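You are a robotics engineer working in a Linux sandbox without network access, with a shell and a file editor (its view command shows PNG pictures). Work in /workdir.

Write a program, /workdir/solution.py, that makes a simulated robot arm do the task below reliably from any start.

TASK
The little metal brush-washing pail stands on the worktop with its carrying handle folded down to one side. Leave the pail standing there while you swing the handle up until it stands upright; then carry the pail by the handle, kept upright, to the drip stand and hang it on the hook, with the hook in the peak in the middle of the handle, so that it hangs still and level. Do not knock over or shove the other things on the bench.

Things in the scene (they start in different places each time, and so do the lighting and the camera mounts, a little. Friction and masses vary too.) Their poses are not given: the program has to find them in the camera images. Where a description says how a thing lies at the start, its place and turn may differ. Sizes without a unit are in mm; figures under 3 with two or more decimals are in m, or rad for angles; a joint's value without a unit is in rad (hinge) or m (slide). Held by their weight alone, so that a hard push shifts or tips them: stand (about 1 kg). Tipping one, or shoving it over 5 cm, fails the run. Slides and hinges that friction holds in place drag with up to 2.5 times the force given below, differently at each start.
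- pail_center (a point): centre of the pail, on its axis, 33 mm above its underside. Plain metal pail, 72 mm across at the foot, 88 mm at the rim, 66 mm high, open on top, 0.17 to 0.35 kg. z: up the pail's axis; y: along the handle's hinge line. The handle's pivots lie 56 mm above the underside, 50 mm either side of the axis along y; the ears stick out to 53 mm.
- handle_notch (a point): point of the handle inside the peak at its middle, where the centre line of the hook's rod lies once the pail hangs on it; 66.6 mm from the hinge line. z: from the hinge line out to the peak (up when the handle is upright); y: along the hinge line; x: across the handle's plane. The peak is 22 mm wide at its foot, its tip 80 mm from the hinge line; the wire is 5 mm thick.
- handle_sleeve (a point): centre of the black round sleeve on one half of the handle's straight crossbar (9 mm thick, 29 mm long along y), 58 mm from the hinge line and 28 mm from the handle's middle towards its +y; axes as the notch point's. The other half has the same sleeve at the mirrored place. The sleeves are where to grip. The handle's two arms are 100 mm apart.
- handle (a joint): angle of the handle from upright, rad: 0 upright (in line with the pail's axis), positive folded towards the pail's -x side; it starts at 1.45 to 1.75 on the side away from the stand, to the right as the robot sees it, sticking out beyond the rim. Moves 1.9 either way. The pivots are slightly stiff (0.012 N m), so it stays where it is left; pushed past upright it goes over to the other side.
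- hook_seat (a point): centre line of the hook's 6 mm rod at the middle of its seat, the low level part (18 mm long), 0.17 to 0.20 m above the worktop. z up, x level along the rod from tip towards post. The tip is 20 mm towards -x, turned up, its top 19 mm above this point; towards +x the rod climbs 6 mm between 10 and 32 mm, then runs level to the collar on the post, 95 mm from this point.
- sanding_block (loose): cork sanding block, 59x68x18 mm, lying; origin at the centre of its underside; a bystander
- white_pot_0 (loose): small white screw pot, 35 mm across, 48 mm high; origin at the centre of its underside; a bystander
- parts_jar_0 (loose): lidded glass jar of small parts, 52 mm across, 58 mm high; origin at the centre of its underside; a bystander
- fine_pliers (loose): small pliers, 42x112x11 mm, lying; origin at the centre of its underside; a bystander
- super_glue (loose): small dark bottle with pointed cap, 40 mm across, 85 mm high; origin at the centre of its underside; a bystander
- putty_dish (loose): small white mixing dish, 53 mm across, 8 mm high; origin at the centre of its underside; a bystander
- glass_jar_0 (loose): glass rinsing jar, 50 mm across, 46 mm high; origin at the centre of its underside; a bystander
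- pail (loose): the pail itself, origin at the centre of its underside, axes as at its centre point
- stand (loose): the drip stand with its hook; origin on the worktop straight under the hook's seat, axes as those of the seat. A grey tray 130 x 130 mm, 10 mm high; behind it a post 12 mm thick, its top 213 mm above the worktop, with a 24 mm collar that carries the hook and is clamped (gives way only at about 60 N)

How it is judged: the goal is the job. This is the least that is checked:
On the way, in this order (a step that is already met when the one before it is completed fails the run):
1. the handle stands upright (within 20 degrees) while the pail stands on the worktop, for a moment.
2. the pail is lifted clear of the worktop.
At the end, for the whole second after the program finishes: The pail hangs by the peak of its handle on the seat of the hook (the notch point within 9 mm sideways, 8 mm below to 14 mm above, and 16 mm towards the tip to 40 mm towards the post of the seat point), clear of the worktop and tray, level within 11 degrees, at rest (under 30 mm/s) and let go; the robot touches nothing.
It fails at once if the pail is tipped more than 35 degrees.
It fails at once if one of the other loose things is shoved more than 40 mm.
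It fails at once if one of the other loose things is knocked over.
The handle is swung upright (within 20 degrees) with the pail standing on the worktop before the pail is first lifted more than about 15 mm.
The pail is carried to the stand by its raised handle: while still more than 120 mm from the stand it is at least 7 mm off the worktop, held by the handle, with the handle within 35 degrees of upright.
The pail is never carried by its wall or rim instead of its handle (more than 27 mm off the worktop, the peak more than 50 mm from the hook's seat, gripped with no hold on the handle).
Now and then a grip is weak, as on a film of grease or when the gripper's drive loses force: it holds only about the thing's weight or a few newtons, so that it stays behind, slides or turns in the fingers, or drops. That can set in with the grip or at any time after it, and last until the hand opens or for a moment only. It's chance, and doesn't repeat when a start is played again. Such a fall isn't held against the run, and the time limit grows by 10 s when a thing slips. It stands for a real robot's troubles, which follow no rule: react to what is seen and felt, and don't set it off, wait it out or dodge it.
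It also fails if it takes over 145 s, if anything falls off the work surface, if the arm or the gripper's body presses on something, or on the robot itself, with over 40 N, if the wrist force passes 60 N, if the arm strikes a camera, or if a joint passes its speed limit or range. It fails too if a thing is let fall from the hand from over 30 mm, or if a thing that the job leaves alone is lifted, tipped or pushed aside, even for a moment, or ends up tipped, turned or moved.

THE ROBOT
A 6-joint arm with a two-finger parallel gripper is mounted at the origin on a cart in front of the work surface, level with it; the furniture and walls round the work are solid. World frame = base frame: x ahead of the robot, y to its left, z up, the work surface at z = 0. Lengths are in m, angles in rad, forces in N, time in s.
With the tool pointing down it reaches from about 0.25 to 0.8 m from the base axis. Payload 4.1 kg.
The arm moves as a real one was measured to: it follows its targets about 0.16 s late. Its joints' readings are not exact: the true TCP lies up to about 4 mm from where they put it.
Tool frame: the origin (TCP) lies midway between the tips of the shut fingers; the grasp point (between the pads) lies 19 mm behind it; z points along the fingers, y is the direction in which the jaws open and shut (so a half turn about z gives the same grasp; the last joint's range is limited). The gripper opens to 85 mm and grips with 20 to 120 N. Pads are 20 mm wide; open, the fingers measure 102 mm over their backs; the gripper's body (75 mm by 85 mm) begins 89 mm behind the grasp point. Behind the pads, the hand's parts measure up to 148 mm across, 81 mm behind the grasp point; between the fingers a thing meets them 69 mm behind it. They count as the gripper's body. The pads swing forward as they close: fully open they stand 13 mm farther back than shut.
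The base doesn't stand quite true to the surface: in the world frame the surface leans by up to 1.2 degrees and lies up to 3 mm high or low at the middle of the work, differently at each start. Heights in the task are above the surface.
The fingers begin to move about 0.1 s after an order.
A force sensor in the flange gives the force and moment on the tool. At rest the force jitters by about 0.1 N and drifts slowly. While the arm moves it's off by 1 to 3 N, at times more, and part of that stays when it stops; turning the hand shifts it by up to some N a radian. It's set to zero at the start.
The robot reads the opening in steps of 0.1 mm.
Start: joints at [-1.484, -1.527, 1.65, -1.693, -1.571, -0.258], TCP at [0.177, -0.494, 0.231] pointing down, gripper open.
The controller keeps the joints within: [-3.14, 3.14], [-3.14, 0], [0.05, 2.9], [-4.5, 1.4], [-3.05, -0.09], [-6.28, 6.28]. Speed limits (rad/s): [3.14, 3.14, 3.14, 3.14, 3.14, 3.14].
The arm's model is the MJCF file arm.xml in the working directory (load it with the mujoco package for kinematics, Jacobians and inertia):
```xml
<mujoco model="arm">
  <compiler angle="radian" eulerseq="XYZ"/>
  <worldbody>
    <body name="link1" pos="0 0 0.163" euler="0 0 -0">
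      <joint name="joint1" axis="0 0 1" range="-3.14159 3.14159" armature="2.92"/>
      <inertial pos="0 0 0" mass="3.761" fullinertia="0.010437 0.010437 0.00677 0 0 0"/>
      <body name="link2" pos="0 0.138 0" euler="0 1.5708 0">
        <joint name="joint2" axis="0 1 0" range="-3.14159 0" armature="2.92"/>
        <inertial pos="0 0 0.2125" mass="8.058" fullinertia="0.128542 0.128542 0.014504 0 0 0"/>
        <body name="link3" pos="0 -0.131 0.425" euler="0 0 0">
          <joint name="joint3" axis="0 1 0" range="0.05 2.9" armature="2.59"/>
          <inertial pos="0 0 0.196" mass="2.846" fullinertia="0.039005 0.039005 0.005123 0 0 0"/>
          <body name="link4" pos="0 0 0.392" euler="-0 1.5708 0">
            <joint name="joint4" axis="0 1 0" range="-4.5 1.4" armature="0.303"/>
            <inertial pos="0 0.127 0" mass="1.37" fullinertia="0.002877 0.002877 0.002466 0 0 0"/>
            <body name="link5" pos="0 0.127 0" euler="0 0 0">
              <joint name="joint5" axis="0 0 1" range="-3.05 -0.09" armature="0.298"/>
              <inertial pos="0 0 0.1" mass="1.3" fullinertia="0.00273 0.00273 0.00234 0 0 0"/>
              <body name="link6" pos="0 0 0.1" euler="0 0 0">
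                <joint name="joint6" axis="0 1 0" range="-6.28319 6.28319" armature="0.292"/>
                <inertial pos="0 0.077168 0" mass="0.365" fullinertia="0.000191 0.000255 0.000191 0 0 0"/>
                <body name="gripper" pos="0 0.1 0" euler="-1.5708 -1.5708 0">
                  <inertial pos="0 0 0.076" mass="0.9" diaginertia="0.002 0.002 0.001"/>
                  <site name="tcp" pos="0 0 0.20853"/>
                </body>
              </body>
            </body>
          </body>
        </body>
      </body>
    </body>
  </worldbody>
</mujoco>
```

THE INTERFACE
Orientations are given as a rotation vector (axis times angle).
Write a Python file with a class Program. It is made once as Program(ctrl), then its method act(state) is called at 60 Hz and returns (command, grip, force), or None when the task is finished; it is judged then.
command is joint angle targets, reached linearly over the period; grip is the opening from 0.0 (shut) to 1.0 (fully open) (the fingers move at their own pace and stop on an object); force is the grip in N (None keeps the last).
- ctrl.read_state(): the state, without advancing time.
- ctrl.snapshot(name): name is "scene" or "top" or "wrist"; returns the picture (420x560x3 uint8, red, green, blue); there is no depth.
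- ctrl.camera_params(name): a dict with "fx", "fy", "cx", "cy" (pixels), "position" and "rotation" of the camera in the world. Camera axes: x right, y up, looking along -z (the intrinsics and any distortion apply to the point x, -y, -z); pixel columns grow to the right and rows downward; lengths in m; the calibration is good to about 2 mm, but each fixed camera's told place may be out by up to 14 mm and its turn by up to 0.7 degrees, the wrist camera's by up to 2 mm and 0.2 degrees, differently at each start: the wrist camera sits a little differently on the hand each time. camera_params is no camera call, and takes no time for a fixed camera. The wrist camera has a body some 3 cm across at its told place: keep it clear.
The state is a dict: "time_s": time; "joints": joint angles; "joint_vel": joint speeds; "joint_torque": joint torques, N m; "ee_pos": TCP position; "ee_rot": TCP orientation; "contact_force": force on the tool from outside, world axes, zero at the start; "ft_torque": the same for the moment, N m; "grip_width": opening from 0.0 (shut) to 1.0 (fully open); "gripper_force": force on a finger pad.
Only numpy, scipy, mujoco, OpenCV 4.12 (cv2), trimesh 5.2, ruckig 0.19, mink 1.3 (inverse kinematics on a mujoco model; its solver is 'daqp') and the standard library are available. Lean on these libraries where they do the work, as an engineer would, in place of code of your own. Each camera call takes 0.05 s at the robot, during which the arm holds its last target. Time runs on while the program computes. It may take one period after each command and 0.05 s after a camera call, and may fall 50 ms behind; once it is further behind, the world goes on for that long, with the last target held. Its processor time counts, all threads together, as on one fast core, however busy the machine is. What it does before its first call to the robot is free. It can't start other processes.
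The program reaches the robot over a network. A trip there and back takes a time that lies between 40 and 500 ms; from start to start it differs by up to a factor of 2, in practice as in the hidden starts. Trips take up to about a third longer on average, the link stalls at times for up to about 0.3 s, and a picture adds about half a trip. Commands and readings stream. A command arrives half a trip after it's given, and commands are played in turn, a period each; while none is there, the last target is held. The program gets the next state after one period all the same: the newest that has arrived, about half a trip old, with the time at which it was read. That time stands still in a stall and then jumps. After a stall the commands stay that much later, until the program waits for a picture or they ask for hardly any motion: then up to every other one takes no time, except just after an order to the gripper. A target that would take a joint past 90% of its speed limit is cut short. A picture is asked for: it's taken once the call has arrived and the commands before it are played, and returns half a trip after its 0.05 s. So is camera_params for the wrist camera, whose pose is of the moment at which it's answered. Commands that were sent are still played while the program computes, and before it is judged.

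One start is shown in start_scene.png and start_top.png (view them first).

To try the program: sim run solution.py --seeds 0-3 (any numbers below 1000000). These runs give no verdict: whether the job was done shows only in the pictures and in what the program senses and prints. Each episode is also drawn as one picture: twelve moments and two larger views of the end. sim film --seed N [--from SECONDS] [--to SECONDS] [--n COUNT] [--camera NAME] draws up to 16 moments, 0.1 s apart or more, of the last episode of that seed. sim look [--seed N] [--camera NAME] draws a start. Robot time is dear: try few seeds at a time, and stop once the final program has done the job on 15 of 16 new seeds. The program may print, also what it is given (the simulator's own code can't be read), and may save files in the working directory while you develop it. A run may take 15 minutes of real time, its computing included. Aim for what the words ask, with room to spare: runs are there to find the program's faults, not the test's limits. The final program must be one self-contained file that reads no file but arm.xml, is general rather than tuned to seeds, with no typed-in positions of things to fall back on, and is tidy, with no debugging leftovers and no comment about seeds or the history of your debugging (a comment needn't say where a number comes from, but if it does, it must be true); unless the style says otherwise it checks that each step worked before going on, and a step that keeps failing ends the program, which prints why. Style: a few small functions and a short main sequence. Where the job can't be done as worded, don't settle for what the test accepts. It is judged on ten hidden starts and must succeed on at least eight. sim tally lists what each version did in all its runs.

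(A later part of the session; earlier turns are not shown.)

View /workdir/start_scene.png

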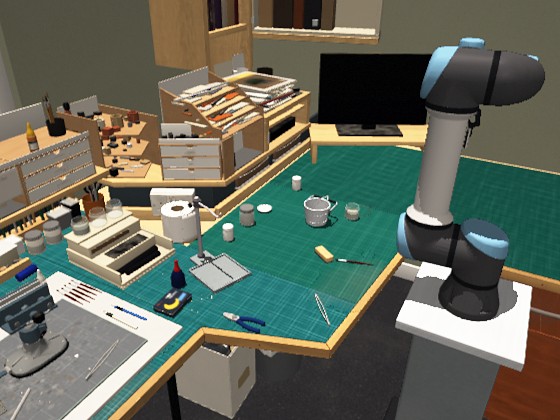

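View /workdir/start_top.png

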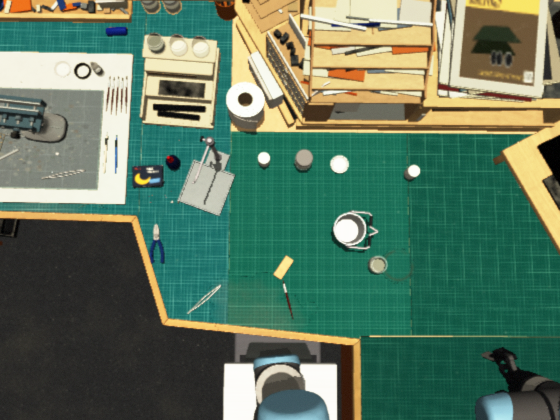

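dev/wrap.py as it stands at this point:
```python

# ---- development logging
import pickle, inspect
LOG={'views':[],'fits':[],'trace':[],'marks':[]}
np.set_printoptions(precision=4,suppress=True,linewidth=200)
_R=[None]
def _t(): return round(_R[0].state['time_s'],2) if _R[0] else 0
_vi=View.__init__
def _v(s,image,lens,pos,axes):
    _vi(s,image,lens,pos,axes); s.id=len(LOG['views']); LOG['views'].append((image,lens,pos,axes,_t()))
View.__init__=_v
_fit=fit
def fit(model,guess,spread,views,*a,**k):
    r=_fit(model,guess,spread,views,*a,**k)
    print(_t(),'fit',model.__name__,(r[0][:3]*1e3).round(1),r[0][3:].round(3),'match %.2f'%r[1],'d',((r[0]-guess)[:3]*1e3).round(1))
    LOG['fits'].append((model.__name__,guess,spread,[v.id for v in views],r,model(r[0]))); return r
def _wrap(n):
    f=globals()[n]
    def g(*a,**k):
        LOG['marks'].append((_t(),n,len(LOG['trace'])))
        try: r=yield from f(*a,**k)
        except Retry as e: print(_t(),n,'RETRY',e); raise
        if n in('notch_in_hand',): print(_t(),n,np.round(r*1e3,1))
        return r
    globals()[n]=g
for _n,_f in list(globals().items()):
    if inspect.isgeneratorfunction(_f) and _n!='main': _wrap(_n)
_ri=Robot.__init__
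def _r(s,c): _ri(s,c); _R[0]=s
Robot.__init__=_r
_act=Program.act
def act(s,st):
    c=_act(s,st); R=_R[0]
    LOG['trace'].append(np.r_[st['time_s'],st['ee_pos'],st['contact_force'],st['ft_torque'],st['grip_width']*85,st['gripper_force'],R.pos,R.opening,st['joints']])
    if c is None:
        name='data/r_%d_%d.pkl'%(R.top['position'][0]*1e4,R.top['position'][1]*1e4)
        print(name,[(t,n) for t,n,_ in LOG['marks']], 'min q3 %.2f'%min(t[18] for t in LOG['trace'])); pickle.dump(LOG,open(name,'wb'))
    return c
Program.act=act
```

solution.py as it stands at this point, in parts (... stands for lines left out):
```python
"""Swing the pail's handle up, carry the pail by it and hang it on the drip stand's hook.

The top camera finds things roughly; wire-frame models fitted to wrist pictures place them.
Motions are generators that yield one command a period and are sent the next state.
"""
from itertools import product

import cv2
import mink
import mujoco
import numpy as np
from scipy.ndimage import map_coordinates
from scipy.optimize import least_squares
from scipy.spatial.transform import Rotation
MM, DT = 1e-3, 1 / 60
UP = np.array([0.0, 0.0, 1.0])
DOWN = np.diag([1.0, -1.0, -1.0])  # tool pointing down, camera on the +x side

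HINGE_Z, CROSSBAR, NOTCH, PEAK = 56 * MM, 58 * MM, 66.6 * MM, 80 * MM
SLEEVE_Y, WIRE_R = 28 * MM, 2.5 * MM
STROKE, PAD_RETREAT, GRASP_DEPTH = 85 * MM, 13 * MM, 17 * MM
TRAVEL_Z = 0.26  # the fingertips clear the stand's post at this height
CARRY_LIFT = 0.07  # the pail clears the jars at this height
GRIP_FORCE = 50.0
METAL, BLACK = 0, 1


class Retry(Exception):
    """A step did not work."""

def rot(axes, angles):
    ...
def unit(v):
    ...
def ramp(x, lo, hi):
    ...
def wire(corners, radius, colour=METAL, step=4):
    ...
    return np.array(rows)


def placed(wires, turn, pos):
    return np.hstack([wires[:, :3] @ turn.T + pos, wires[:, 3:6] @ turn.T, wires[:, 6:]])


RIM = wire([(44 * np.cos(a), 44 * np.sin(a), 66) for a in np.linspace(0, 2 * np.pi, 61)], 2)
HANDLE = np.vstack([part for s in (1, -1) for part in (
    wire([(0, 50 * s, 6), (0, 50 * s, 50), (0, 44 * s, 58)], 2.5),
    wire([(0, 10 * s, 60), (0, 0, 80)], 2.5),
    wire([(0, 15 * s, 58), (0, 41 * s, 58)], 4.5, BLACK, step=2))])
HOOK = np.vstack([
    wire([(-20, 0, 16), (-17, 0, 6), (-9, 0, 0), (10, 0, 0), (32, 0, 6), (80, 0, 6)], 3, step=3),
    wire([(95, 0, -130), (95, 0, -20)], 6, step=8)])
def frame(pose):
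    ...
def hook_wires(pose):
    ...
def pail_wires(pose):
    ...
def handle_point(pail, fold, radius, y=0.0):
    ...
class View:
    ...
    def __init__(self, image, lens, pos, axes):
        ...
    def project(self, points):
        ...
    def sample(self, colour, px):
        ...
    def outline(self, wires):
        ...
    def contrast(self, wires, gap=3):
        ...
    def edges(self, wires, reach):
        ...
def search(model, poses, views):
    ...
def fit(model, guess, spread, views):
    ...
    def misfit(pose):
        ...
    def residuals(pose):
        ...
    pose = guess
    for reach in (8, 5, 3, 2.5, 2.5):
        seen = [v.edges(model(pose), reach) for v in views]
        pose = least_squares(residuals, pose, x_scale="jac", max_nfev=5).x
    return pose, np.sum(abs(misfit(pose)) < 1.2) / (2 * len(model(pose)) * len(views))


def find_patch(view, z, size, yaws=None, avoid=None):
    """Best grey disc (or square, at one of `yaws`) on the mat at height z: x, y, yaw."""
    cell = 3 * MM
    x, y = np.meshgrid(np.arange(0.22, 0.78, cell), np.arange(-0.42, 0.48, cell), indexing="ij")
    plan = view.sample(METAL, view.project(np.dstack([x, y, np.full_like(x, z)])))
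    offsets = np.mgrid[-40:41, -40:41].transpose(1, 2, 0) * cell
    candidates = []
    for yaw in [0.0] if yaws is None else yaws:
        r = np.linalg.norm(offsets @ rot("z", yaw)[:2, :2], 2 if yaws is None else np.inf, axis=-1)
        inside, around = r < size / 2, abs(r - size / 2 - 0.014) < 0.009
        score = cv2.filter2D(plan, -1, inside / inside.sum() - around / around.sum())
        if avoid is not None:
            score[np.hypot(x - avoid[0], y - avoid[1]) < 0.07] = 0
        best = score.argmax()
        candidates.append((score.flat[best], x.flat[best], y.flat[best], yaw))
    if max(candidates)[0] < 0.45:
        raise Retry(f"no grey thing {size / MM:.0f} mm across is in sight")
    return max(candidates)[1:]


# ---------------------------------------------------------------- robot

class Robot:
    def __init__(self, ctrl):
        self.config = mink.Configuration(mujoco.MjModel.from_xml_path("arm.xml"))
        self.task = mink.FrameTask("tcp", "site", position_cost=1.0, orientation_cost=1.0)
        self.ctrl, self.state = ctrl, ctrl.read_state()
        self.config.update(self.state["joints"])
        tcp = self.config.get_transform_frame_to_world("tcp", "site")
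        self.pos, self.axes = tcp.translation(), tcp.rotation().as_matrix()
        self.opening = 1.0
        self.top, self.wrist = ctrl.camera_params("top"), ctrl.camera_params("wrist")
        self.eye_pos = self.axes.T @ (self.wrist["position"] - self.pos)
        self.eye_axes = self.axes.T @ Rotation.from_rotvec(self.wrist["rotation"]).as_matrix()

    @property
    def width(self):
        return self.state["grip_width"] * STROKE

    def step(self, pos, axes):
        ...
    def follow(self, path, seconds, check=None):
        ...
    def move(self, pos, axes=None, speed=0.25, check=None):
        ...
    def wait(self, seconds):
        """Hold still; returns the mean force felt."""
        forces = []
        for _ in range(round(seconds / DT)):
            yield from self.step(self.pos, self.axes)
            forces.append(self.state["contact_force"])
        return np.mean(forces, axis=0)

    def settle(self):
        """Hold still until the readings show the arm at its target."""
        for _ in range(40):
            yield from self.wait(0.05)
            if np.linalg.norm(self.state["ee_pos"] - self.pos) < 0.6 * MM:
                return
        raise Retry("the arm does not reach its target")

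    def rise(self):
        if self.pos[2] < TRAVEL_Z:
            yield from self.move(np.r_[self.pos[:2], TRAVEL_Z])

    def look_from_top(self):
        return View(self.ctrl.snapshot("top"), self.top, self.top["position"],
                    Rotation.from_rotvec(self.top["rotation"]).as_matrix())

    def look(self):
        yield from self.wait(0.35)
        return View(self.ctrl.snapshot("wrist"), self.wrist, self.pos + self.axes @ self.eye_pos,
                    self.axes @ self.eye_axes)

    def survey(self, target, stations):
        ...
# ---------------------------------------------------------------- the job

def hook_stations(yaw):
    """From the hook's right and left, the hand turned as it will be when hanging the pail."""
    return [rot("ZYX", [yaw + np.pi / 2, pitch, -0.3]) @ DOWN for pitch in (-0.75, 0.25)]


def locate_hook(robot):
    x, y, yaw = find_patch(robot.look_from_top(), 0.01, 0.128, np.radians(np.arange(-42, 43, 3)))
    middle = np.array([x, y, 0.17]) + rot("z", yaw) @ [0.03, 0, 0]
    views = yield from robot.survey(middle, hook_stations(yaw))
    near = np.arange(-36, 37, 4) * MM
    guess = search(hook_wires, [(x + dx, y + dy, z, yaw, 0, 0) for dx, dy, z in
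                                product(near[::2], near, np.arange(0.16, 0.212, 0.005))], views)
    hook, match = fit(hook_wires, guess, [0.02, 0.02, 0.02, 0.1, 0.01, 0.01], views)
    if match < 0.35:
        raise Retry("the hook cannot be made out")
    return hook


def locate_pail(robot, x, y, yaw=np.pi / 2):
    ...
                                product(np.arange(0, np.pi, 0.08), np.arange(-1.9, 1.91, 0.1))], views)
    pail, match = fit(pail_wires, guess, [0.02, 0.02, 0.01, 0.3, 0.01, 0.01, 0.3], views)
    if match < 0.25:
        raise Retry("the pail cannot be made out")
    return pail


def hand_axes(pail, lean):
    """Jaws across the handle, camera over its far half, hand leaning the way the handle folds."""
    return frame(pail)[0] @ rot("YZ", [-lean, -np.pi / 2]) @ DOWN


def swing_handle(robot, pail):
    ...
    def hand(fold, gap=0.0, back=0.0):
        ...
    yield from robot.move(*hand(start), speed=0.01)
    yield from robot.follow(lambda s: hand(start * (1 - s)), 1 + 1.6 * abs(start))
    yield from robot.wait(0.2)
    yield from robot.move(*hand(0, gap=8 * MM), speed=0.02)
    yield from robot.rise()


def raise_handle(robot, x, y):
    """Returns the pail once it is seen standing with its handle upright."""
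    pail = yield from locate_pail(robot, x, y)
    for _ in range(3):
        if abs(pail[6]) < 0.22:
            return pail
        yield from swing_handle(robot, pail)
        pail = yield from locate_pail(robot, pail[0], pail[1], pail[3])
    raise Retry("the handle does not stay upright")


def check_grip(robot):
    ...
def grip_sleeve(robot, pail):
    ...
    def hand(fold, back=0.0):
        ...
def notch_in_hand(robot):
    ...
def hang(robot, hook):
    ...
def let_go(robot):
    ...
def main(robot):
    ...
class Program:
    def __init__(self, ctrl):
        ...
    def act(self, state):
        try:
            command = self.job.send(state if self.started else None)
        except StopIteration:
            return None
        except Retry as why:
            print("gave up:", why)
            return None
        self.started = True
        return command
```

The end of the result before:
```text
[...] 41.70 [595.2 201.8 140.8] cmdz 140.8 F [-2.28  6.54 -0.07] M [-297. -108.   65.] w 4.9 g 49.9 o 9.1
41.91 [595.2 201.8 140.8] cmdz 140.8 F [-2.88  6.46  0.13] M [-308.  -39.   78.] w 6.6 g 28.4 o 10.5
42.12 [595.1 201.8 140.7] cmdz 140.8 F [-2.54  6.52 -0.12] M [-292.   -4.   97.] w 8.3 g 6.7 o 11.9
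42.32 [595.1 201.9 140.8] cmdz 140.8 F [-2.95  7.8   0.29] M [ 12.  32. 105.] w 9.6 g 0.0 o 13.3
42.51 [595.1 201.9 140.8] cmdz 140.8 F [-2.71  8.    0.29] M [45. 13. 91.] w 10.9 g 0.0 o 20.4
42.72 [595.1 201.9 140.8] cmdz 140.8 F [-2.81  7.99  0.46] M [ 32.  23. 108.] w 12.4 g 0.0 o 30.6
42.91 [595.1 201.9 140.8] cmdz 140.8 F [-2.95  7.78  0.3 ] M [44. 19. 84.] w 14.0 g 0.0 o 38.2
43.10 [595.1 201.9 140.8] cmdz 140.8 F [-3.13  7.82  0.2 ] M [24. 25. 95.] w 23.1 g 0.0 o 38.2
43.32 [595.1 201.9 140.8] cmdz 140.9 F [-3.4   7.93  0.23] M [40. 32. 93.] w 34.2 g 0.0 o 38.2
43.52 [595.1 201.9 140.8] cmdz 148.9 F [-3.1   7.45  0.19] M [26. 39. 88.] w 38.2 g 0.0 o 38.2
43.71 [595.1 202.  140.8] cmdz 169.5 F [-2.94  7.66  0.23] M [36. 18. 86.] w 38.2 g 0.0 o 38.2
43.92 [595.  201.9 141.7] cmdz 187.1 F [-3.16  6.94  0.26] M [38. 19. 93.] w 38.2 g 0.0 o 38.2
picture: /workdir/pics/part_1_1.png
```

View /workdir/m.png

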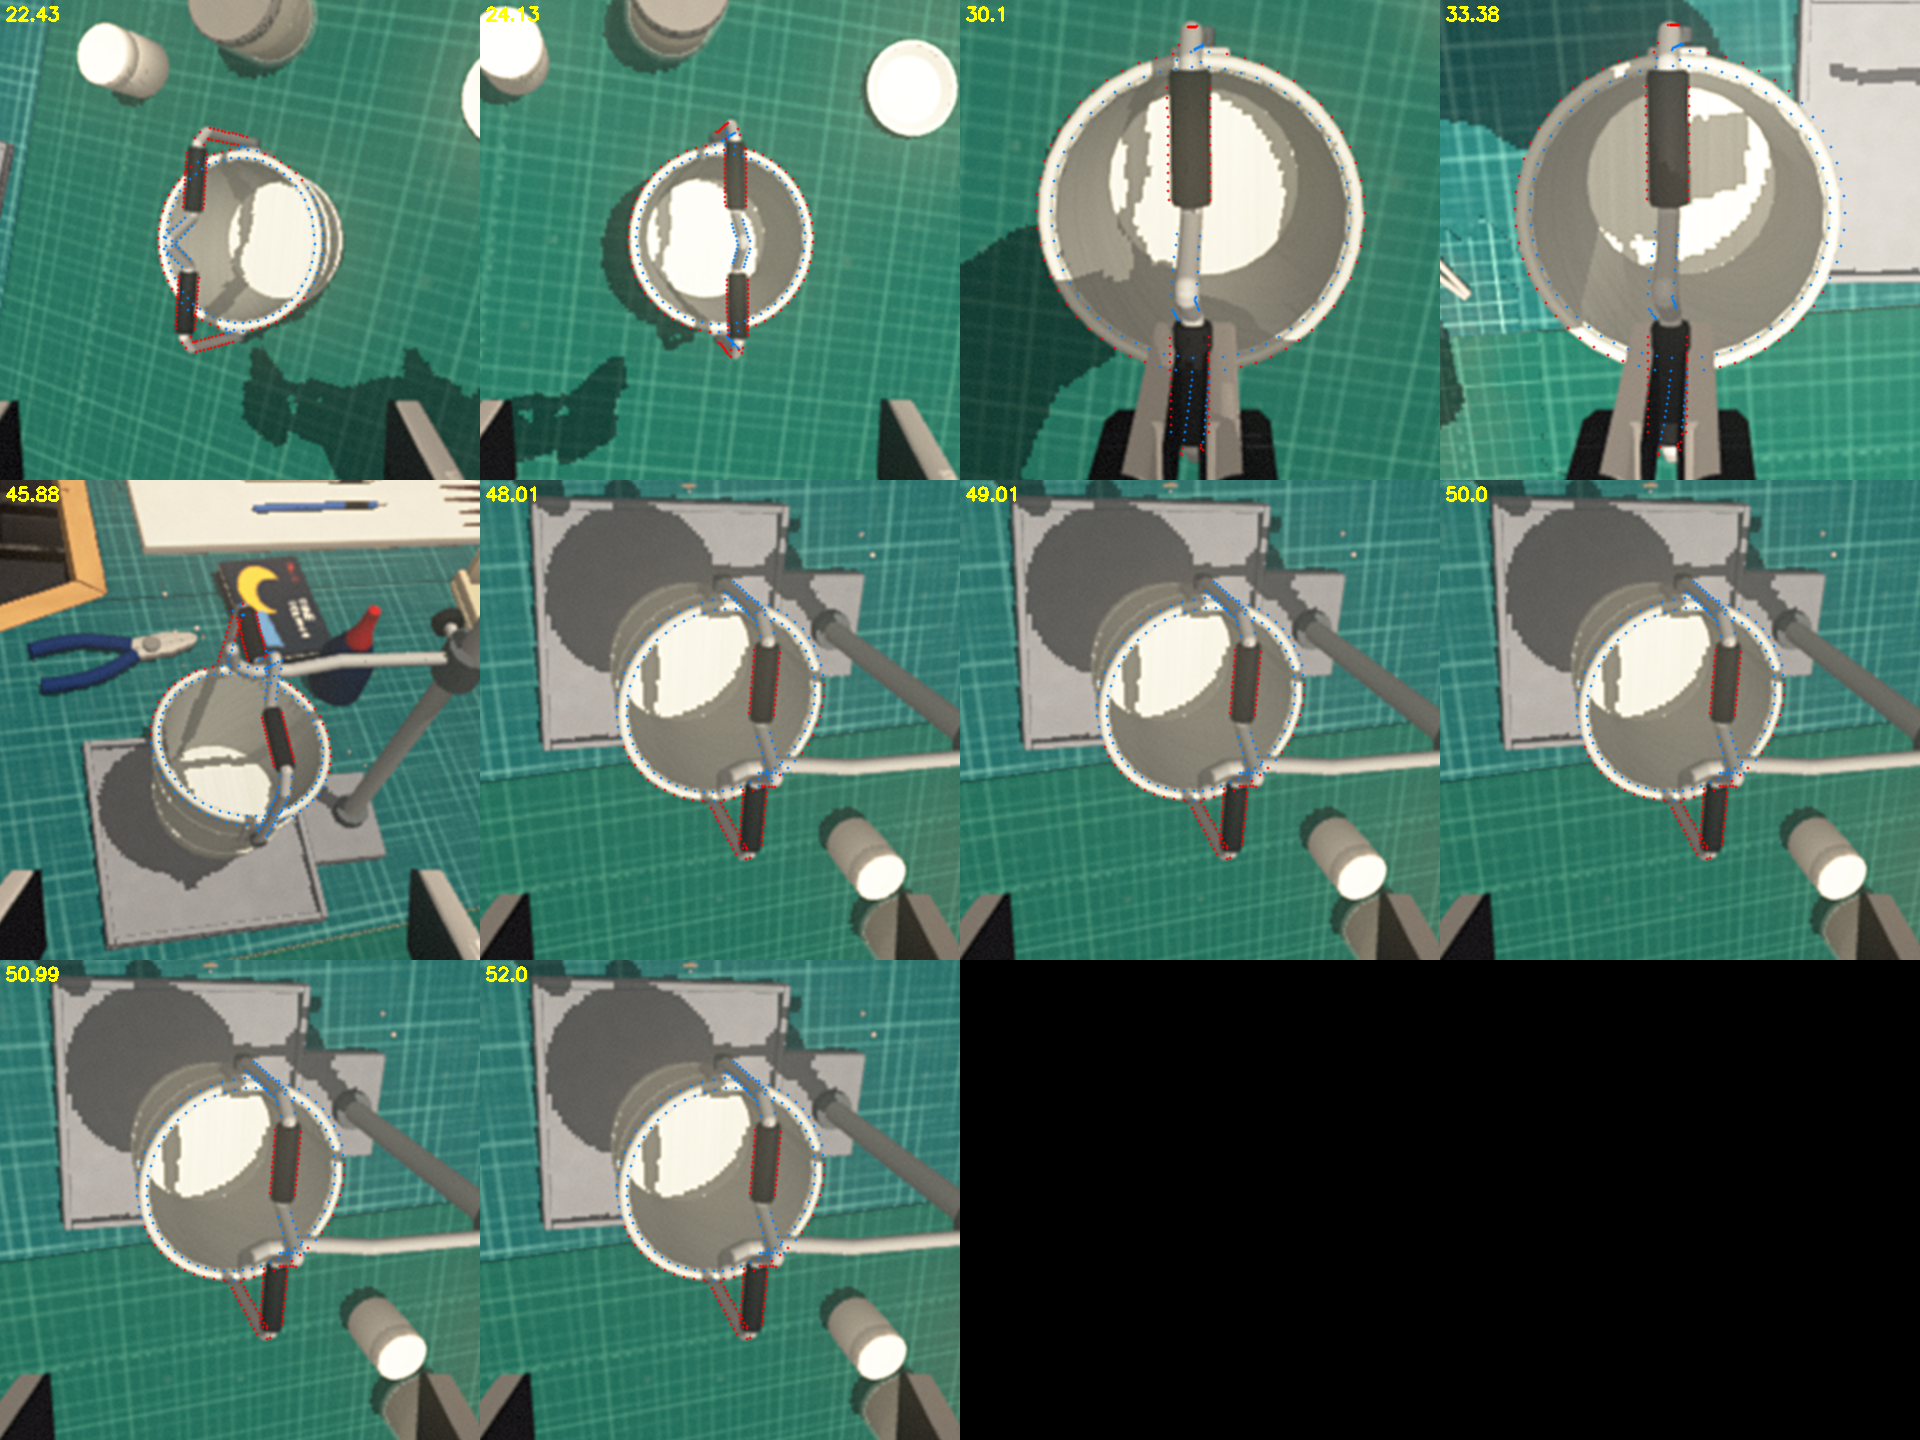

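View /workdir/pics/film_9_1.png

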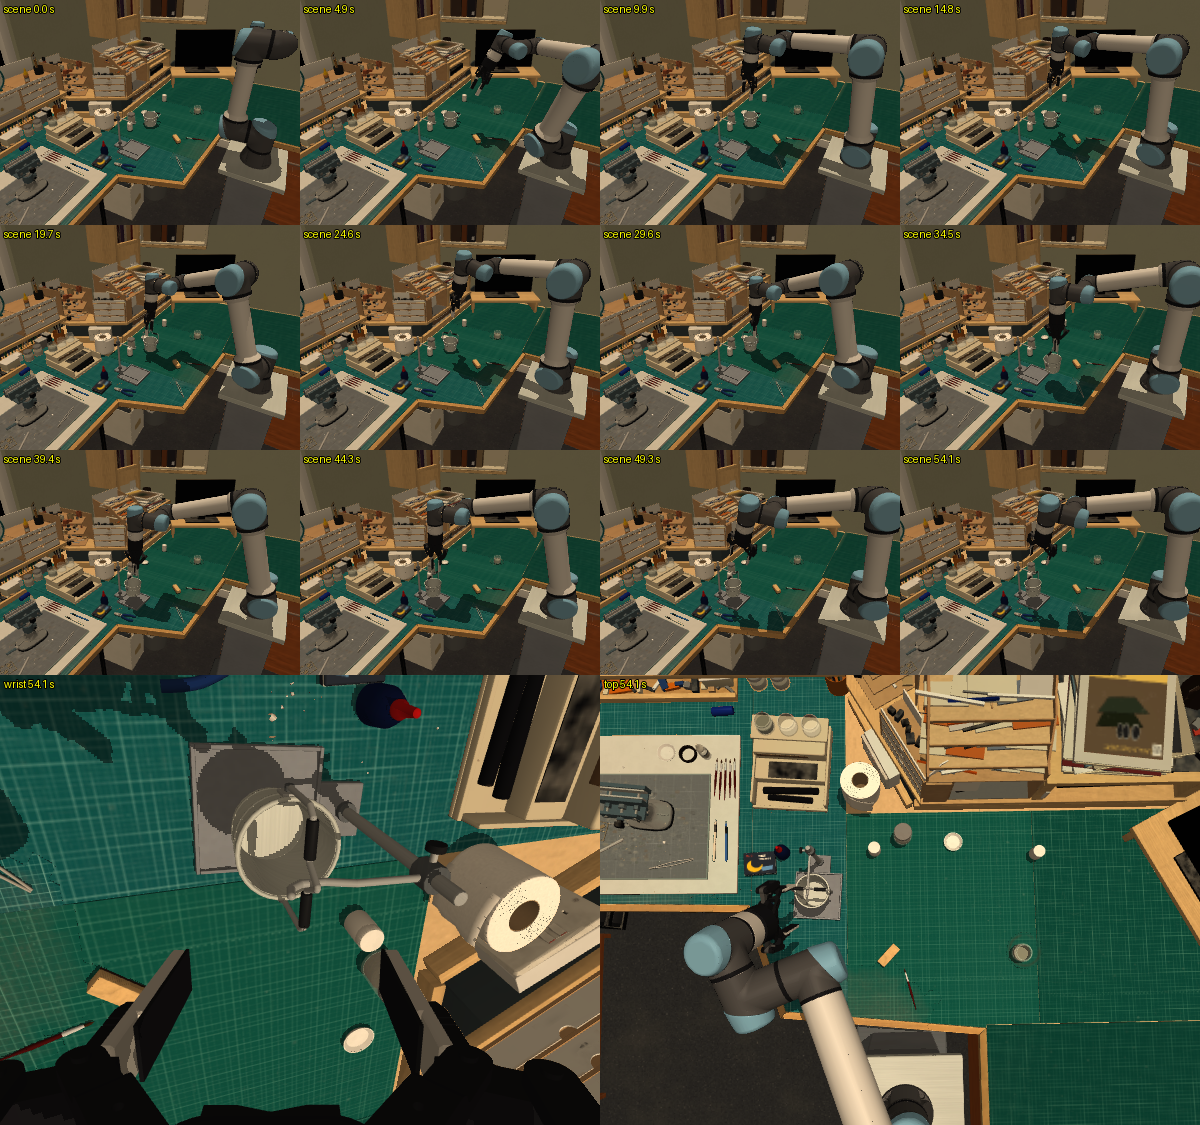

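```bash
cd /workdir; cat > dev/t5.py <<'E'
import sys,pickle,glob; sys.path.insert(0,'.')
from solution import *
np.set_printoptions(precision=3,suppress=True,linewidth=200)
A=np.linspace(0,2*np.pi,61)
def model(p):
    R=RIM.copy(); R[:,:2]*=p[7]/44; R[:,2]=p[8]*MM
    E=np.array([[x*MM,s*y*MM,58*MM,1,0,0,0,BLACK] for s in (1,-1) for y in (28-p[9],28+p[9]) for x in (-3,-1,1,3)]); E[:,6]=1e-5
    h=placed(np.vstack([HANDLE,E]), rot("y", -p[6]), HINGE_Z * UP)
    return placed(np.vstack([R,h]),*frame(p))
for f in sorted(glob.glob('data/r_*')):
    L=pickle.load(open(f,'rb'))
    for k in (1,2,5):
        n,g,s,ids,r,w=L['fits'][k]; V=[View(*L['views'][i][:4]) for i in ids]
        p,m=fit(model,np.r_[r[0],44,66,14.5],np.r_[s,3,3,3],V)
        print(k,((p-np.r_[r[0],0,0,0])[:3]*1e3).round(1),p[3:7],p[7:].round(1),round(m,2))
E
python dev/t5.py
```

```text
1 [-0.   0.1  0.3] [ 0.941  0.003 -0.002  1.54 ] [43.7 66.3 13.8] 0.62
2 [-0.1  0.1 -0. ] [ 0.923  0.003 -0.003  0.033] [43.7 66.8 14.2] 0.54
5 [ 0.1 -0.1  0.9] [ 2.834 -0.002 -0.001 -0.006] [43.7 65.8 15.1] 0.39
1 [-0.1  0.1  0.4] [ 1.055  0.006 -0.003  1.625] [43.9 65.9 14. ] 0.63
2 [-0.1  0.2 -0.1] [ 1.05   0.004 -0.004  0.019] [43.9 66.7 14.4] 0.54
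5 [0.3 0.  1.1] [ 3.31  -0.004 -0.012 -0.021] [43.8 65.  15.1] 0.36
1 [-0.  -0.   0.2] [1.74  0.001 0.    1.627] [44.1 65.4 13.7] 0.64
2 [-0.4 -0.   0.1] [ 1.737  0.012 -0.002 -0.013] [44.  65.6 14. ] 0.52
5 [-0.  -0.3  1.8] [ 3.087  0.018 -0.022 -0.028] [43.6 65.1 14.7] 0.38
```

```bash
cd /workdir; python - <<'E'
s=open('solution.py').read()
s=s.replace("RIM = wire([(44 * np.cos(a), 44 * np.sin(a), 66) for a in np.linspace(0, 2 * np.pi, 61)], 2)","RIM = wire([(43.7 * np.cos(a), 43.7 * np.sin(a), 66) for a in np.linspace(0, 2 * np.pi, 61)], 2)")
s=s.replace(", yaws=None, avoid=None)",", yaws=None)").replace('''        if avoid is not None:
            score[np.hypot(x - avoid[0], y - avoid[1]) < 0.07] = 0
''','')
a=s.index("    def settle"); b=s.index("    def rise")
s=s[:a]+'''    def settle(self):
        """Hold still until the readings show the arm at its target; returns the force felt then."""
        for _ in range(60):
            yield from self.wait(0.05)
            if np.linalg.norm(self.state["ee_pos"] - self.pos) < 0.7 * MM:
                break
        return (yield from self.wait(0.3))

    def set_opening(self, start, end, seconds):
        for self.opening in np.linspace(start, end, round(seconds / DT)):
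            yield from self.wait(DT)

'''+s[b:]
s=s.replace('''    def look_from_top(self):
        return''','''    def look_from_top(self):
        yield from self.rise()
        yield from self.move(PARKED, DOWN)
        return''')
s=s.replace("GRIP_FORCE = 50.0","PARKED = np.array([0.33, -0.4, TRAVEL_Z])  # out of the top camera's way\nGRIP_FORCE = 50.0")
a=s.index("def locate_hook"); b=s.index("def hand_axes")
s=s[:a]+'''def locate_hook(robot, top):
    x, y, yaw = find_patch(top, 0.01, 0.128, np.radians(np.arange(-42, 43, 3)))
    middle = np.array([x, y, 0.17]) + rot("z", yaw) @ [0.03, 0, 0]
    views = yield from robot.survey(middle, hook_stations(yaw))
    near = np.arange(-40, 41, 4) * MM
    guess = search(hook_wires, [(x + dx, y + dy, z, yaw, 0, 0) for dx, dy, z in
                                product(near[::2], near, np.arange(0.16, 0.212, 0.005))], views)
    hook, match = fit(hook_wires, guess, [0.02, 0.02, 0.02, 0.1, 0.01, 0.01], views)
    if match < 0.45:
        raise Retry("the hook cannot be made out")
    return hook


def locate_pail(robot, spot):
    """The pail standing near a spot; of its two equal poses, the one that spares the wrist."""
    stations = [rot("YX", [-0.15, lean]) @ DOWN for lean in (0.45, -0.15)]
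    views = yield from robot.survey(np.r_[spot[:2], 0.07], stations)
    near = np.arange(-54, 55, 3) * MM
    origin = search(lambda p: placed(RIM, np.eye(3), p),
                    [(spot[0] + dx, spot[1] + dy, 0) for dx, dy in product(near, near)], views)
    yaws, folds = 0.65 + np.arange(0, np.pi, 0.08), np.arange(-1.9, 1.91, 0.1)
    guess = search(pail_wires, [(*origin, a, 0, 0, b) for a, b in product(yaws, folds)], views)
    pail, match = fit(pail_wires, guess, [0.02, 0.02, 0.01, 0.3, 0.03, 0.03, 0.3], views)
    if match < 0.3:
        raise Retry("no standing pail can be made out")
    return pail


'''+s[b:]
a=s.index("def raise_handle"); b=s.index("class Program")
s=s[:a]+'''def raise_handle(robot, spot):
    """Returns the pail once it is seen standing with its handle up."""
    for swings_left in (2, 1, 0):
        pail = yield from locate_pail(robot, spot)
        if abs(pail[6]) < 0.5:
            return pail
        if swings_left:
            yield from swing_handle(robot, pail)
            spot = pail[:2]
    raise Retry("the handle does not stay up")


def grip_sleeve(robot, pail):
    """Grip the near sleeve in line with the handle, then turn the handle fully upright."""
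    def hand(fold, back=0.0):
        axes = hand_axes(pail, fold)
        return handle_point(pail, fold, CROSSBAR, SLEEVE_Y) + (GRASP_DEPTH - back) * axes[:, 2], axes

    robot.opening = 0.4
    yield from robot.move(*hand(pail[6], back=0.06))
    yield from robot.move(*hand(pail[6]), speed=0.08)
    yield from robot.set_opening(0.4, 0, 1.0)
    yield from robot.wait(1.2)
    robot.check_grip()
    yield from robot.follow(lambda s: hand(pail[6] * (1 - s)), 0.3 + 4 * abs(pail[6]))


def notch_in_hand(robot):
    """Where the notch is in the tool frame, after a look that the pail has not slipped."""
    view = yield from robot.look()
    axes = robot.axes @ DOWN @ rot("z", np.pi / 2)
    origin = robot.pos - axes @ [0, SLEEVE_Y, HINGE_Z + CROSSBAR - GRASP_DEPTH]
    guess = np.r_[origin, Rotation.from_matrix(axes).as_euler("ZXY"), 0]
    pail, match = fit(pail_wires, guess, [0.003, 0.003, 0.002, 0.02, 0.005, 0.005, 0.05], [view])
    if match < 0.2 or np.linalg.norm(pail[:3] - origin) > 5 * MM or abs(pail[6]) > 0.12:
        raise Retry("the pail has slipped in the fingers")
    return robot.axes.T @ (handle_point(pail, pail[6], NOTCH) - robot.pos)


def lower_onto(robot, z):
    """Lower the pail, ever slower towards hand height z, until something carries it."""
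    hanging = yield from robot.settle()
    while robot.pos[2] > z - 12 * MM:
        speed = 2.5 * MM + 0.5 * max(robot.pos[2] - z, 0)
        yield from robot.step(robot.pos - speed * DT * UP, robot.axes)
        robot.check_grip()
        if robot.state["contact_force"][2] - hanging[2] > 4:
            yield from robot.move(np.r_[robot.pos[:2], robot.state["ee_pos"][2]])
            if (yield from robot.settle())[2] - hanging[2] > 1:
                return
    raise Retry("nothing takes the pail's weight")


def carry_and_hang(robot, hook, trail):
    """Carry the pail to the hook, thread the handle over its tip and seat the peak.

    The hand poses passed are added to `trail`, which is the safe way back.
    """
    def carry(pos, axes, speed):
        trail.append((robot.pos, robot.axes))
        yield from robot.move(pos, axes, speed, robot.check_grip)

    stand, seat = frame(hook)
    axes = rot("z", hook[3] + np.pi / 2) @ DOWN
    yield from carry(robot.pos + CARRY_LIFT * UP, robot.axes, 0.08)
    seated = seat - axes @ (yield from notch_in_hand(robot))
    waiting = seated + stand @ [-0.125, 0, THREAD_LIFT]
    yield from carry(np.r_[waiting[:2], robot.pos[2]], axes, 0.15)
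    yield from carry(waiting, axes, 0.1)
    seated = seat - axes @ (yield from notch_in_hand(robot))
    yield from carry(seated + THREAD_LIFT * UP, axes, 0.08)
    trail.append((robot.pos, robot.axes))
    yield from lower_onto(robot, seated[2])


def put_back(robot, trail):
    """Take a pail that is still in the fingers back to where it stood."""
    for pos, axes in trail[:0:-1]:
        yield from robot.move(pos, axes, 0.12, robot.check_grip)
    yield from lower_onto(robot, trail[0][0][2])


def let_go(robot):
    """Ease the fingers open, so that they steady the pail as it settles, and leave upwards."""
    yield from robot.set_opening(0.08, 0.16, 1.0)
    yield from robot.set_opening(0.16, 0.4, 0.5)
    yield from robot.wait(0.4)
    yield from robot.move(robot.pos + 0.05 * UP, speed=0.06)
    robot.opening = 1.0
    yield from robot.rise()


def hangs_well(robot, hook):
    """Wait for the pail to stop swinging, then see whether it hangs level on the seat."""
    stand, seat = frame(hook)
    right, left = hook_stations(hook[3])
    views = yield from robot.survey(seat - 0.03 * UP, [left])
    still = 0
    while still < 2 and robot.state["time_s"] < LAST_LOOK:
        yield from robot.wait(0.05 + 0.15 * still)  # uneven gaps cannot keep step with a swing
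        views.append((yield from robot.look()))
        changed = np.sum(abs(views[-1].masks - views.pop(0).masks) > 0.8)
        still = still + 1 if changed < 20 else 0
    views += yield from robot.survey(seat - 0.03 * UP, [right])
    origin = seat - (HINGE_Z + NOTCH) * UP
    guess = search(pail_wires, [(*(origin + stand[:, 0] * x), hook[3] + np.pi + a, 0, 0, 0) for x, a in
                                product(np.arange(-12, 30, 3) * MM, np.arange(-0.5, 0.51, 0.1))], views)
    pail, match = fit(pail_wires, guess, [0.01, 0.01, 0.01, 0.2, 0.1, 0.1, 0.1], views)
    offset = stand.T @ (handle_point(pail, pail[6], NOTCH) - seat)
    return match > 0.22 and all(abs(offset) < [0.014, 0.006, 0.007]) and np.hypot(*pail[4:6]) < 0.15


def try_to_hang(robot, hook, pail):
    """One go at hanging the pail; returns the spot over which it left the hand."""
    trail = []
    try:
        yield from grip_sleeve(robot, pail)
        yield from carry_and_hang(robot, hook, trail)
    except Retry as why:
        print("starting again:", why)
        if trail:
            with suppress(Retry):
                yield from put_back(robot, trail)
    spot = robot.state["ee_pos"] + SLEEVE_Y * robot.axes[:, 0]
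    yield from let_go(robot)
    return spot


def main(robot):
    hook = spot = None
    for _ in range(ATTEMPTS):
        try:
            if spot is None:
                top = yield from robot.look_from_top()
                spot = find_patch(top, 0.06, 0.088)
            if hook is None:
                hook = yield from locate_hook(robot, top)
            pail = yield from raise_handle(robot, spot)
            spot = yield from try_to_hang(robot, hook, pail)
            if np.linalg.norm(spot[:2] - hook[:2]) < 0.05 and (yield from hangs_well(robot, hook)):
                print("the pail hangs on the hook")
                return
        except Retry as why:
            print("looking again:", why)
            spot = None
    print(f"giving up: the pail is not on the hook after {ATTEMPTS} attempts")


'''+s[b:]
s=s.replace('''        except Retry as why:
            print("gave up:", why)
            return None
''','')
s=s.replace('''    @property
    def width(self):
        return self.state["grip_width"] * STROKE
''','''    def check_grip(self):
        if not 3 * MM < self.state["grip_width"] * STROKE < 11 * MM:  # the pads give a few mm
            raise Retry("the sleeve is not between the fingers")
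''')
s=s.replace("from itertools import","from contextlib import suppress\nfrom itertools import")
s=s.replace("GRIP_FORCE = 50.0","THREAD_LIFT = 0.036  # the crossbar clears the hook's tip with the notch this far above the seat\nGRIP_FORCE = 50.0\nATTEMPTS, LAST_LOOK = 4, 132.0")
open('solution.py','w').write(s)
s=open('dev/wrap.py').read()
s=s.replace("[(t,n) for t,n,_ in LOG['marks']]","' '.join('%s@%.1f'%(n,t) for t,n,_ in LOG['marks'] if n in ('swing_handle','grip_sleeve','lower_onto','put_back','let_go','hangs_well'))")
open('dev/wrap.py','w').write(s)
E
cat solution.py dev/wrap.py > dbg.py; sim run dbg.py --seeds 3-8
```

```text
seed 3: ran (55.74 s, 2.94 s of it while the program computed)
  peaks (forces smoothed over 0.04 s; joint_speed as a share of its limit): {'wrist_N': 6.21, 'joint_speed': 0.65}
  printed:
    7.0 fit hook_wires [500.4 157.1 169.2] [-0.227 -0.003 -0.01 ] match 0.91 d [-1.6  2.1 -0.8]
    12.05 fit pail_wires [ 607.8 -212.9   -4.3] [ 1.425 -0.002 -0.001  1.682] match 0.67 d [ 0.8  0.1 -4.3]
    23.66 fit pail_wires [ 608.6 -212.5   -4.7] [ 1.43  -0.013 -0.005  0.005] match 0.53 d [ 0.8  0.4 -4.7]
    30.48 fit pail_wires [ 608.6 -212.6   64.6] [ 1.419 -0.012 -0.005 -0.003] match 0.40 d [-0.1 -0.1 -0.7]
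    30.48 notch_in_hand [ 28.1  -0.1 -24.9]
    34.56 fit pail_wires [378.4 185.6  81.8] [ 2.907  0.001 -0.     0.003] match 0.39 d [ 0.   0.2 -0.2]
    34.56 notch_in_hand [ 28.4   0.2 -25.4]
    53.56 fit pail_wires [502.2 157.5  44.7] [ 2.911 -0.002  0.012 -0.007] match 0.41 d [ 1.9  0.4 -1.9]
    the pail hangs on the hook
    data/r_4173_40.pkl swing_handle@12.1 grip_sleeve@23.7 lower_onto@36.7 let_go@44.2 hangs_well@47.5 min q3 1.04
seed 4: ran (137.87 s, 2.79 s of it while the program computed)
  peaks (forces smoothed over 0.04 s; joint_speed as a share of its limit): {'wrist_N': 5.56, 'joint_speed': 0.65}
  printed:
    7.49 fit hook_wires [549.9 216.8 187.7] [-0.218 -0.011  0.012] match 0.84 d [-4.1  1.8  2.7]
    12.55 fit pail_wires [525.3  24.9   2.3] [ 1.332  0.005 -0.003  1.7  ] match 0.67 d [-0.7  0.9  2.3]
    24.34 fit pail_wires [525.1  25.1   1.9] [ 1.329  0.007 -0.008 -0.006] match 0.53 d [-0.2  0.2  1.9]
    30.89 fit pail_wires [524.8  25.   69.9] [ 1.326  0.007 -0.008 -0.006] match 0.35 d [-0.4 -0.1 -2. ]
    30.89 notch_in_hand [ 27.8  -0.2 -23.6]
    34.05 fit pail_wires [428.6 243.9 103.1] [ 2.922  0.001 -0.    -0.003] match 0.25 d [-0.1 -0.4 -1.4]
    34.05 notch_in_hand [ 27.7  -0.2 -24.2]
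    135.15 fit pail_wires [549.9 215.2  62.6] [2.922 0.025 0.009 0.02 ] match 0.35 d [-0.1 -1.6 -2.5]
    the pail hangs on the hook
    data/r_4594_258.pkl swing_handle@12.6 grip_sleeve@24.3 lower_onto@36.3 let_go@44.3 hangs_well@47.5 min q3 1.45
seed 5: ran (137.82 s, 2.97 s of it while the program computed)
  peaks (forces smoothed over 0.04 s; joint_speed as a share of its limit): {'wrist_N': 5.6, 'joint_speed': 0.71}
  printed:
    7.33 fit hook_wires [610.4 124.4 199.5] [-0.311 -0.005  0.005] match 0.88 d [ 3.4 -1.6 -0.5]
    12.49 fit pail_wires [587.3 -60.6  -3.6] [ 1.111  0.008 -0.003  1.48 ] match 0.67 d [-1.7 -0.6 -3.6]
    24.02 fit pail_wires [587.6 -60.5  -3.9] [ 1.11   0.003 -0.008 -0.002] match 0.52 d [ 0.3  0.1 -3.9]
    30.73 fit pail_wires [586.5 -61.   64.9] [ 1.107  0.004 -0.008 -0.01 ] match 0.36 d [-1.  -0.5 -1.3]
    30.73 notch_in_hand [ 27.4   0.2 -24.3]
    34.22 fit pail_wires [492.2 162.4 113.4] [ 2.828  0.001 -0.    -0.003] match 0.38 d [ 0.6 -1.  -1.4]
    34.22 notch_in_hand [ 27.3   0.6 -24.2]
    135.18 fit pail_wires [611.4 125.2  74.9] [ 2.835  0.003  0.002 -0.004] match 0.31 d [ 1.   0.8 -1.9]
    the pail hangs on the hook
    data/r_4201_-55.pkl swing_handle@12.5 grip_sleeve@24.0 lower_onto@36.5 let_go@44.4 hangs_well@47.6 min q3 1.35
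seed 6: stopped at 135.12 s: the program stopped with an error, or used up its computing time (135.12 s, 2.22 s of it while the program computed)
  peaks (forces smoothed over 0.04 s; joint_speed as a share of its limit): {'wrist_N': 5.07, 'joint_speed': 0.66}
  printed:
    Traceback (most recent call last):
      File "/workdir/dbg.py", line 532, in act
        print(name,' '.join('%s@%.1f'%(n,t) for t,n,_ in LOG['marks'] if n in ('swing_handle','grip_sleeve','lower_onto','put_back','let_go','hangs_well')), 'min q3 %.2f'%min(t[18] for t in LOG['trace'])); pickle.dump(LOG,open(name,'wb'))
                                                                                                                                                                                                              ~~~~~~~~~~~^^^^^^^^^^^^^^^^^^^^^
    OSError: [Errno 27] File too large
    7.15 fit hook_wires [494.3 228.4 176.5] [-0.109 -0.006  0.01 ] match 0.92 d [-0.7 -0.6  1.5]
    12.01 fit pail_wires [494.6 -40.6   2.9] [1.347 0.012 0.003 1.66 ] match 0.64 d [-1.4 -1.6  2.9]
    23.5 fit pail_wires [494.5 -39.6   2.2] [ 1.34   0.016 -0.004  0.012] match 0.55 d [-0.1  1.   2.2]
    29.81 fit pail_wires [494.4 -39.5  72.5] [ 1.337  0.017 -0.004  0.011] match 0.38 d [-0.1  0.1  0.3]
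    29.81 notch_in_hand [ 28.    0.7 -25.9]
    32.91 fit pail_wires [369.6 242.2  91.1] [3.033 0.001 0.    0.011] match 0.32 d [-0.1 -0.   0.2]
    32.91 notch_in_hand [ 28.1   0.6 -25.8]
    134.39 fit pail_wires [493.  227.1  52.7] [3.032 0.018 0.001 0.019] match 0.39 d [-1.3 -1.3 -1.3]
    the pail hangs on the hook
    data/r_4447_-22.pkl swing_handle@12.0 grip_sleeve@23.5 lower_onto@35.0 let_go@41.9 hangs_well@45.1 min q3 1.58
seed 7: stopped at 134.56 s: the program stopped with an error, or used up its computing time (134.56 s, 1.72 s of it while the program computed)
  peaks (forces smoothed over 0.04 s; joint_speed as a share of its limit): {'wrist_N': 4.37, 'joint_speed': 0.8}
  printed:
    Traceback (most recent call last):
      File "/workdir/dbg.py", line 532, in act
        print(name,' '.join('%s@%.1f'%(n,t) for t,n,_ in LOG['marks'] if n in ('swing_handle','grip_sleeve','lower_onto','put_back','let_go','hangs_well')), 'min q3 %.2f'%min(t[18] for t in LOG['trace'])); pickle.dump(LOG,open(name,'wb'))
                                                                                                                                                                                                              ~~~~~~~~~~~^^^^^^^^^^^^^^^^^^^^^
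    OSError: [Errno 27] File too large
    7.06 fit hook_wires [634.9 169.9 186.8] [ 0.238  0.001 -0.004] match 0.84 d [ 2.9 -0.1  1.8]
    11.93 fit pail_wires [467.8 -42.3  -0.4] [ 1.142  0.001 -0.001  1.705] match 0.67 d [-1.2 -0.3 -0.4]
    23.02 fit pail_wires [468.2 -39.9  -1.7] [ 1.129  0.001 -0.007  0.022] match 0.49 d [ 0.3  2.4 -1.7]
    29.37 fit pail_wires [468.6 -39.7  67.8] [ 1.126  0.002 -0.007 -0.005] match 0.39 d [ 0.4  0.2 -0.5]
    29.37 notch_in_hand [ 28.4  -0.7 -25.1]
    33.04 fit pail_wires [513.5 140.3  99.6] [-2.907  0.001 -0.    -0.002] match 0.36 d [-0.5  0.2 -0.6]
    33.04 notch_in_hand [ 28.5  -0.6 -25. ]
    133.94 fit pail_wires [636.4 171.6  62. ] [ 3.375 -0.005  0.005 -0.013] match 0.37 d [ 1.6  1.8 -2.1]
    the pail hangs on the hook
    data/r_4247_52.pkl swing_handle@11.9 grip_sleeve@23.0 lower_onto@35.1 let_go@42.2 hangs_well@45.4 min q3 1.19
seed 8: ran (137.91 s, 2.94 s of it while the program computed)
  peaks (forces smoothed over 0.04 s; joint_speed as a share of its limit): {'wrist_N': 6.27, 'joint_speed': 0.63}
  printed:
    7.49 fit hook_wires [538.4 190.2 182.4] [-0.082 -0.007  0.006] match 0.98 d [ 0.4 -0.8  2.4]
    12.48 fit pail_wires [529.4 -96.   -0.9] [1.471 0.009 0.004 1.486] match 0.67 d [ 0.4  0.  -0.9]
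    24.02 fit pail_wires [529.5 -95.5  -1.2] [ 1.475  0.007 -0.004 -0.006] match 0.54 d [ 0.1  0.5 -1.2]
    31.21 fit pail_wires [529.5 -95.1  68.5] [ 1.469  0.008 -0.004 -0.006] match 0.36 d [-0.1  0.4 -0.3]
    31.21 notch_in_hand [ 28.   -0.8 -25.3]
    34.5 fit pail_wires [414.4 200.4  96.9] [ 3.064  0.001 -0.     0.008] match 0.29 d [-0.5 -0.2 -0. ]
    34.5 notch_in_hand [ 27.9   0.  -25.6]
    135.35 fit pail_wires [538.  188.8  58. ] [3.055 0.016 0.002 0.006] match 0.39 d [-0.4 -1.3 -1.8]
    the pail hangs on the hook
    data/r_4284_246.pkl swing_handle@12.5 grip_sleeve@24.0 lower_onto@36.8 let_go@44.6 hangs_well@47.8 min q3 1.50
seed 3 drawn, picture: /workdir/pics/film_15_3.png
seed 4 drawn, picture: /workdir/pics/film_15_4.png
seed 5 drawn, picture: /workdir/pics/film_15_5.png
seed 6 drawn, picture: /workdir/pics/film_15_6.png
seed 7 drawn, picture: /workdir/pics/film_15_7.png
seed 8 drawn, picture: /workdir/pics/film_15_8.png
6 run
```

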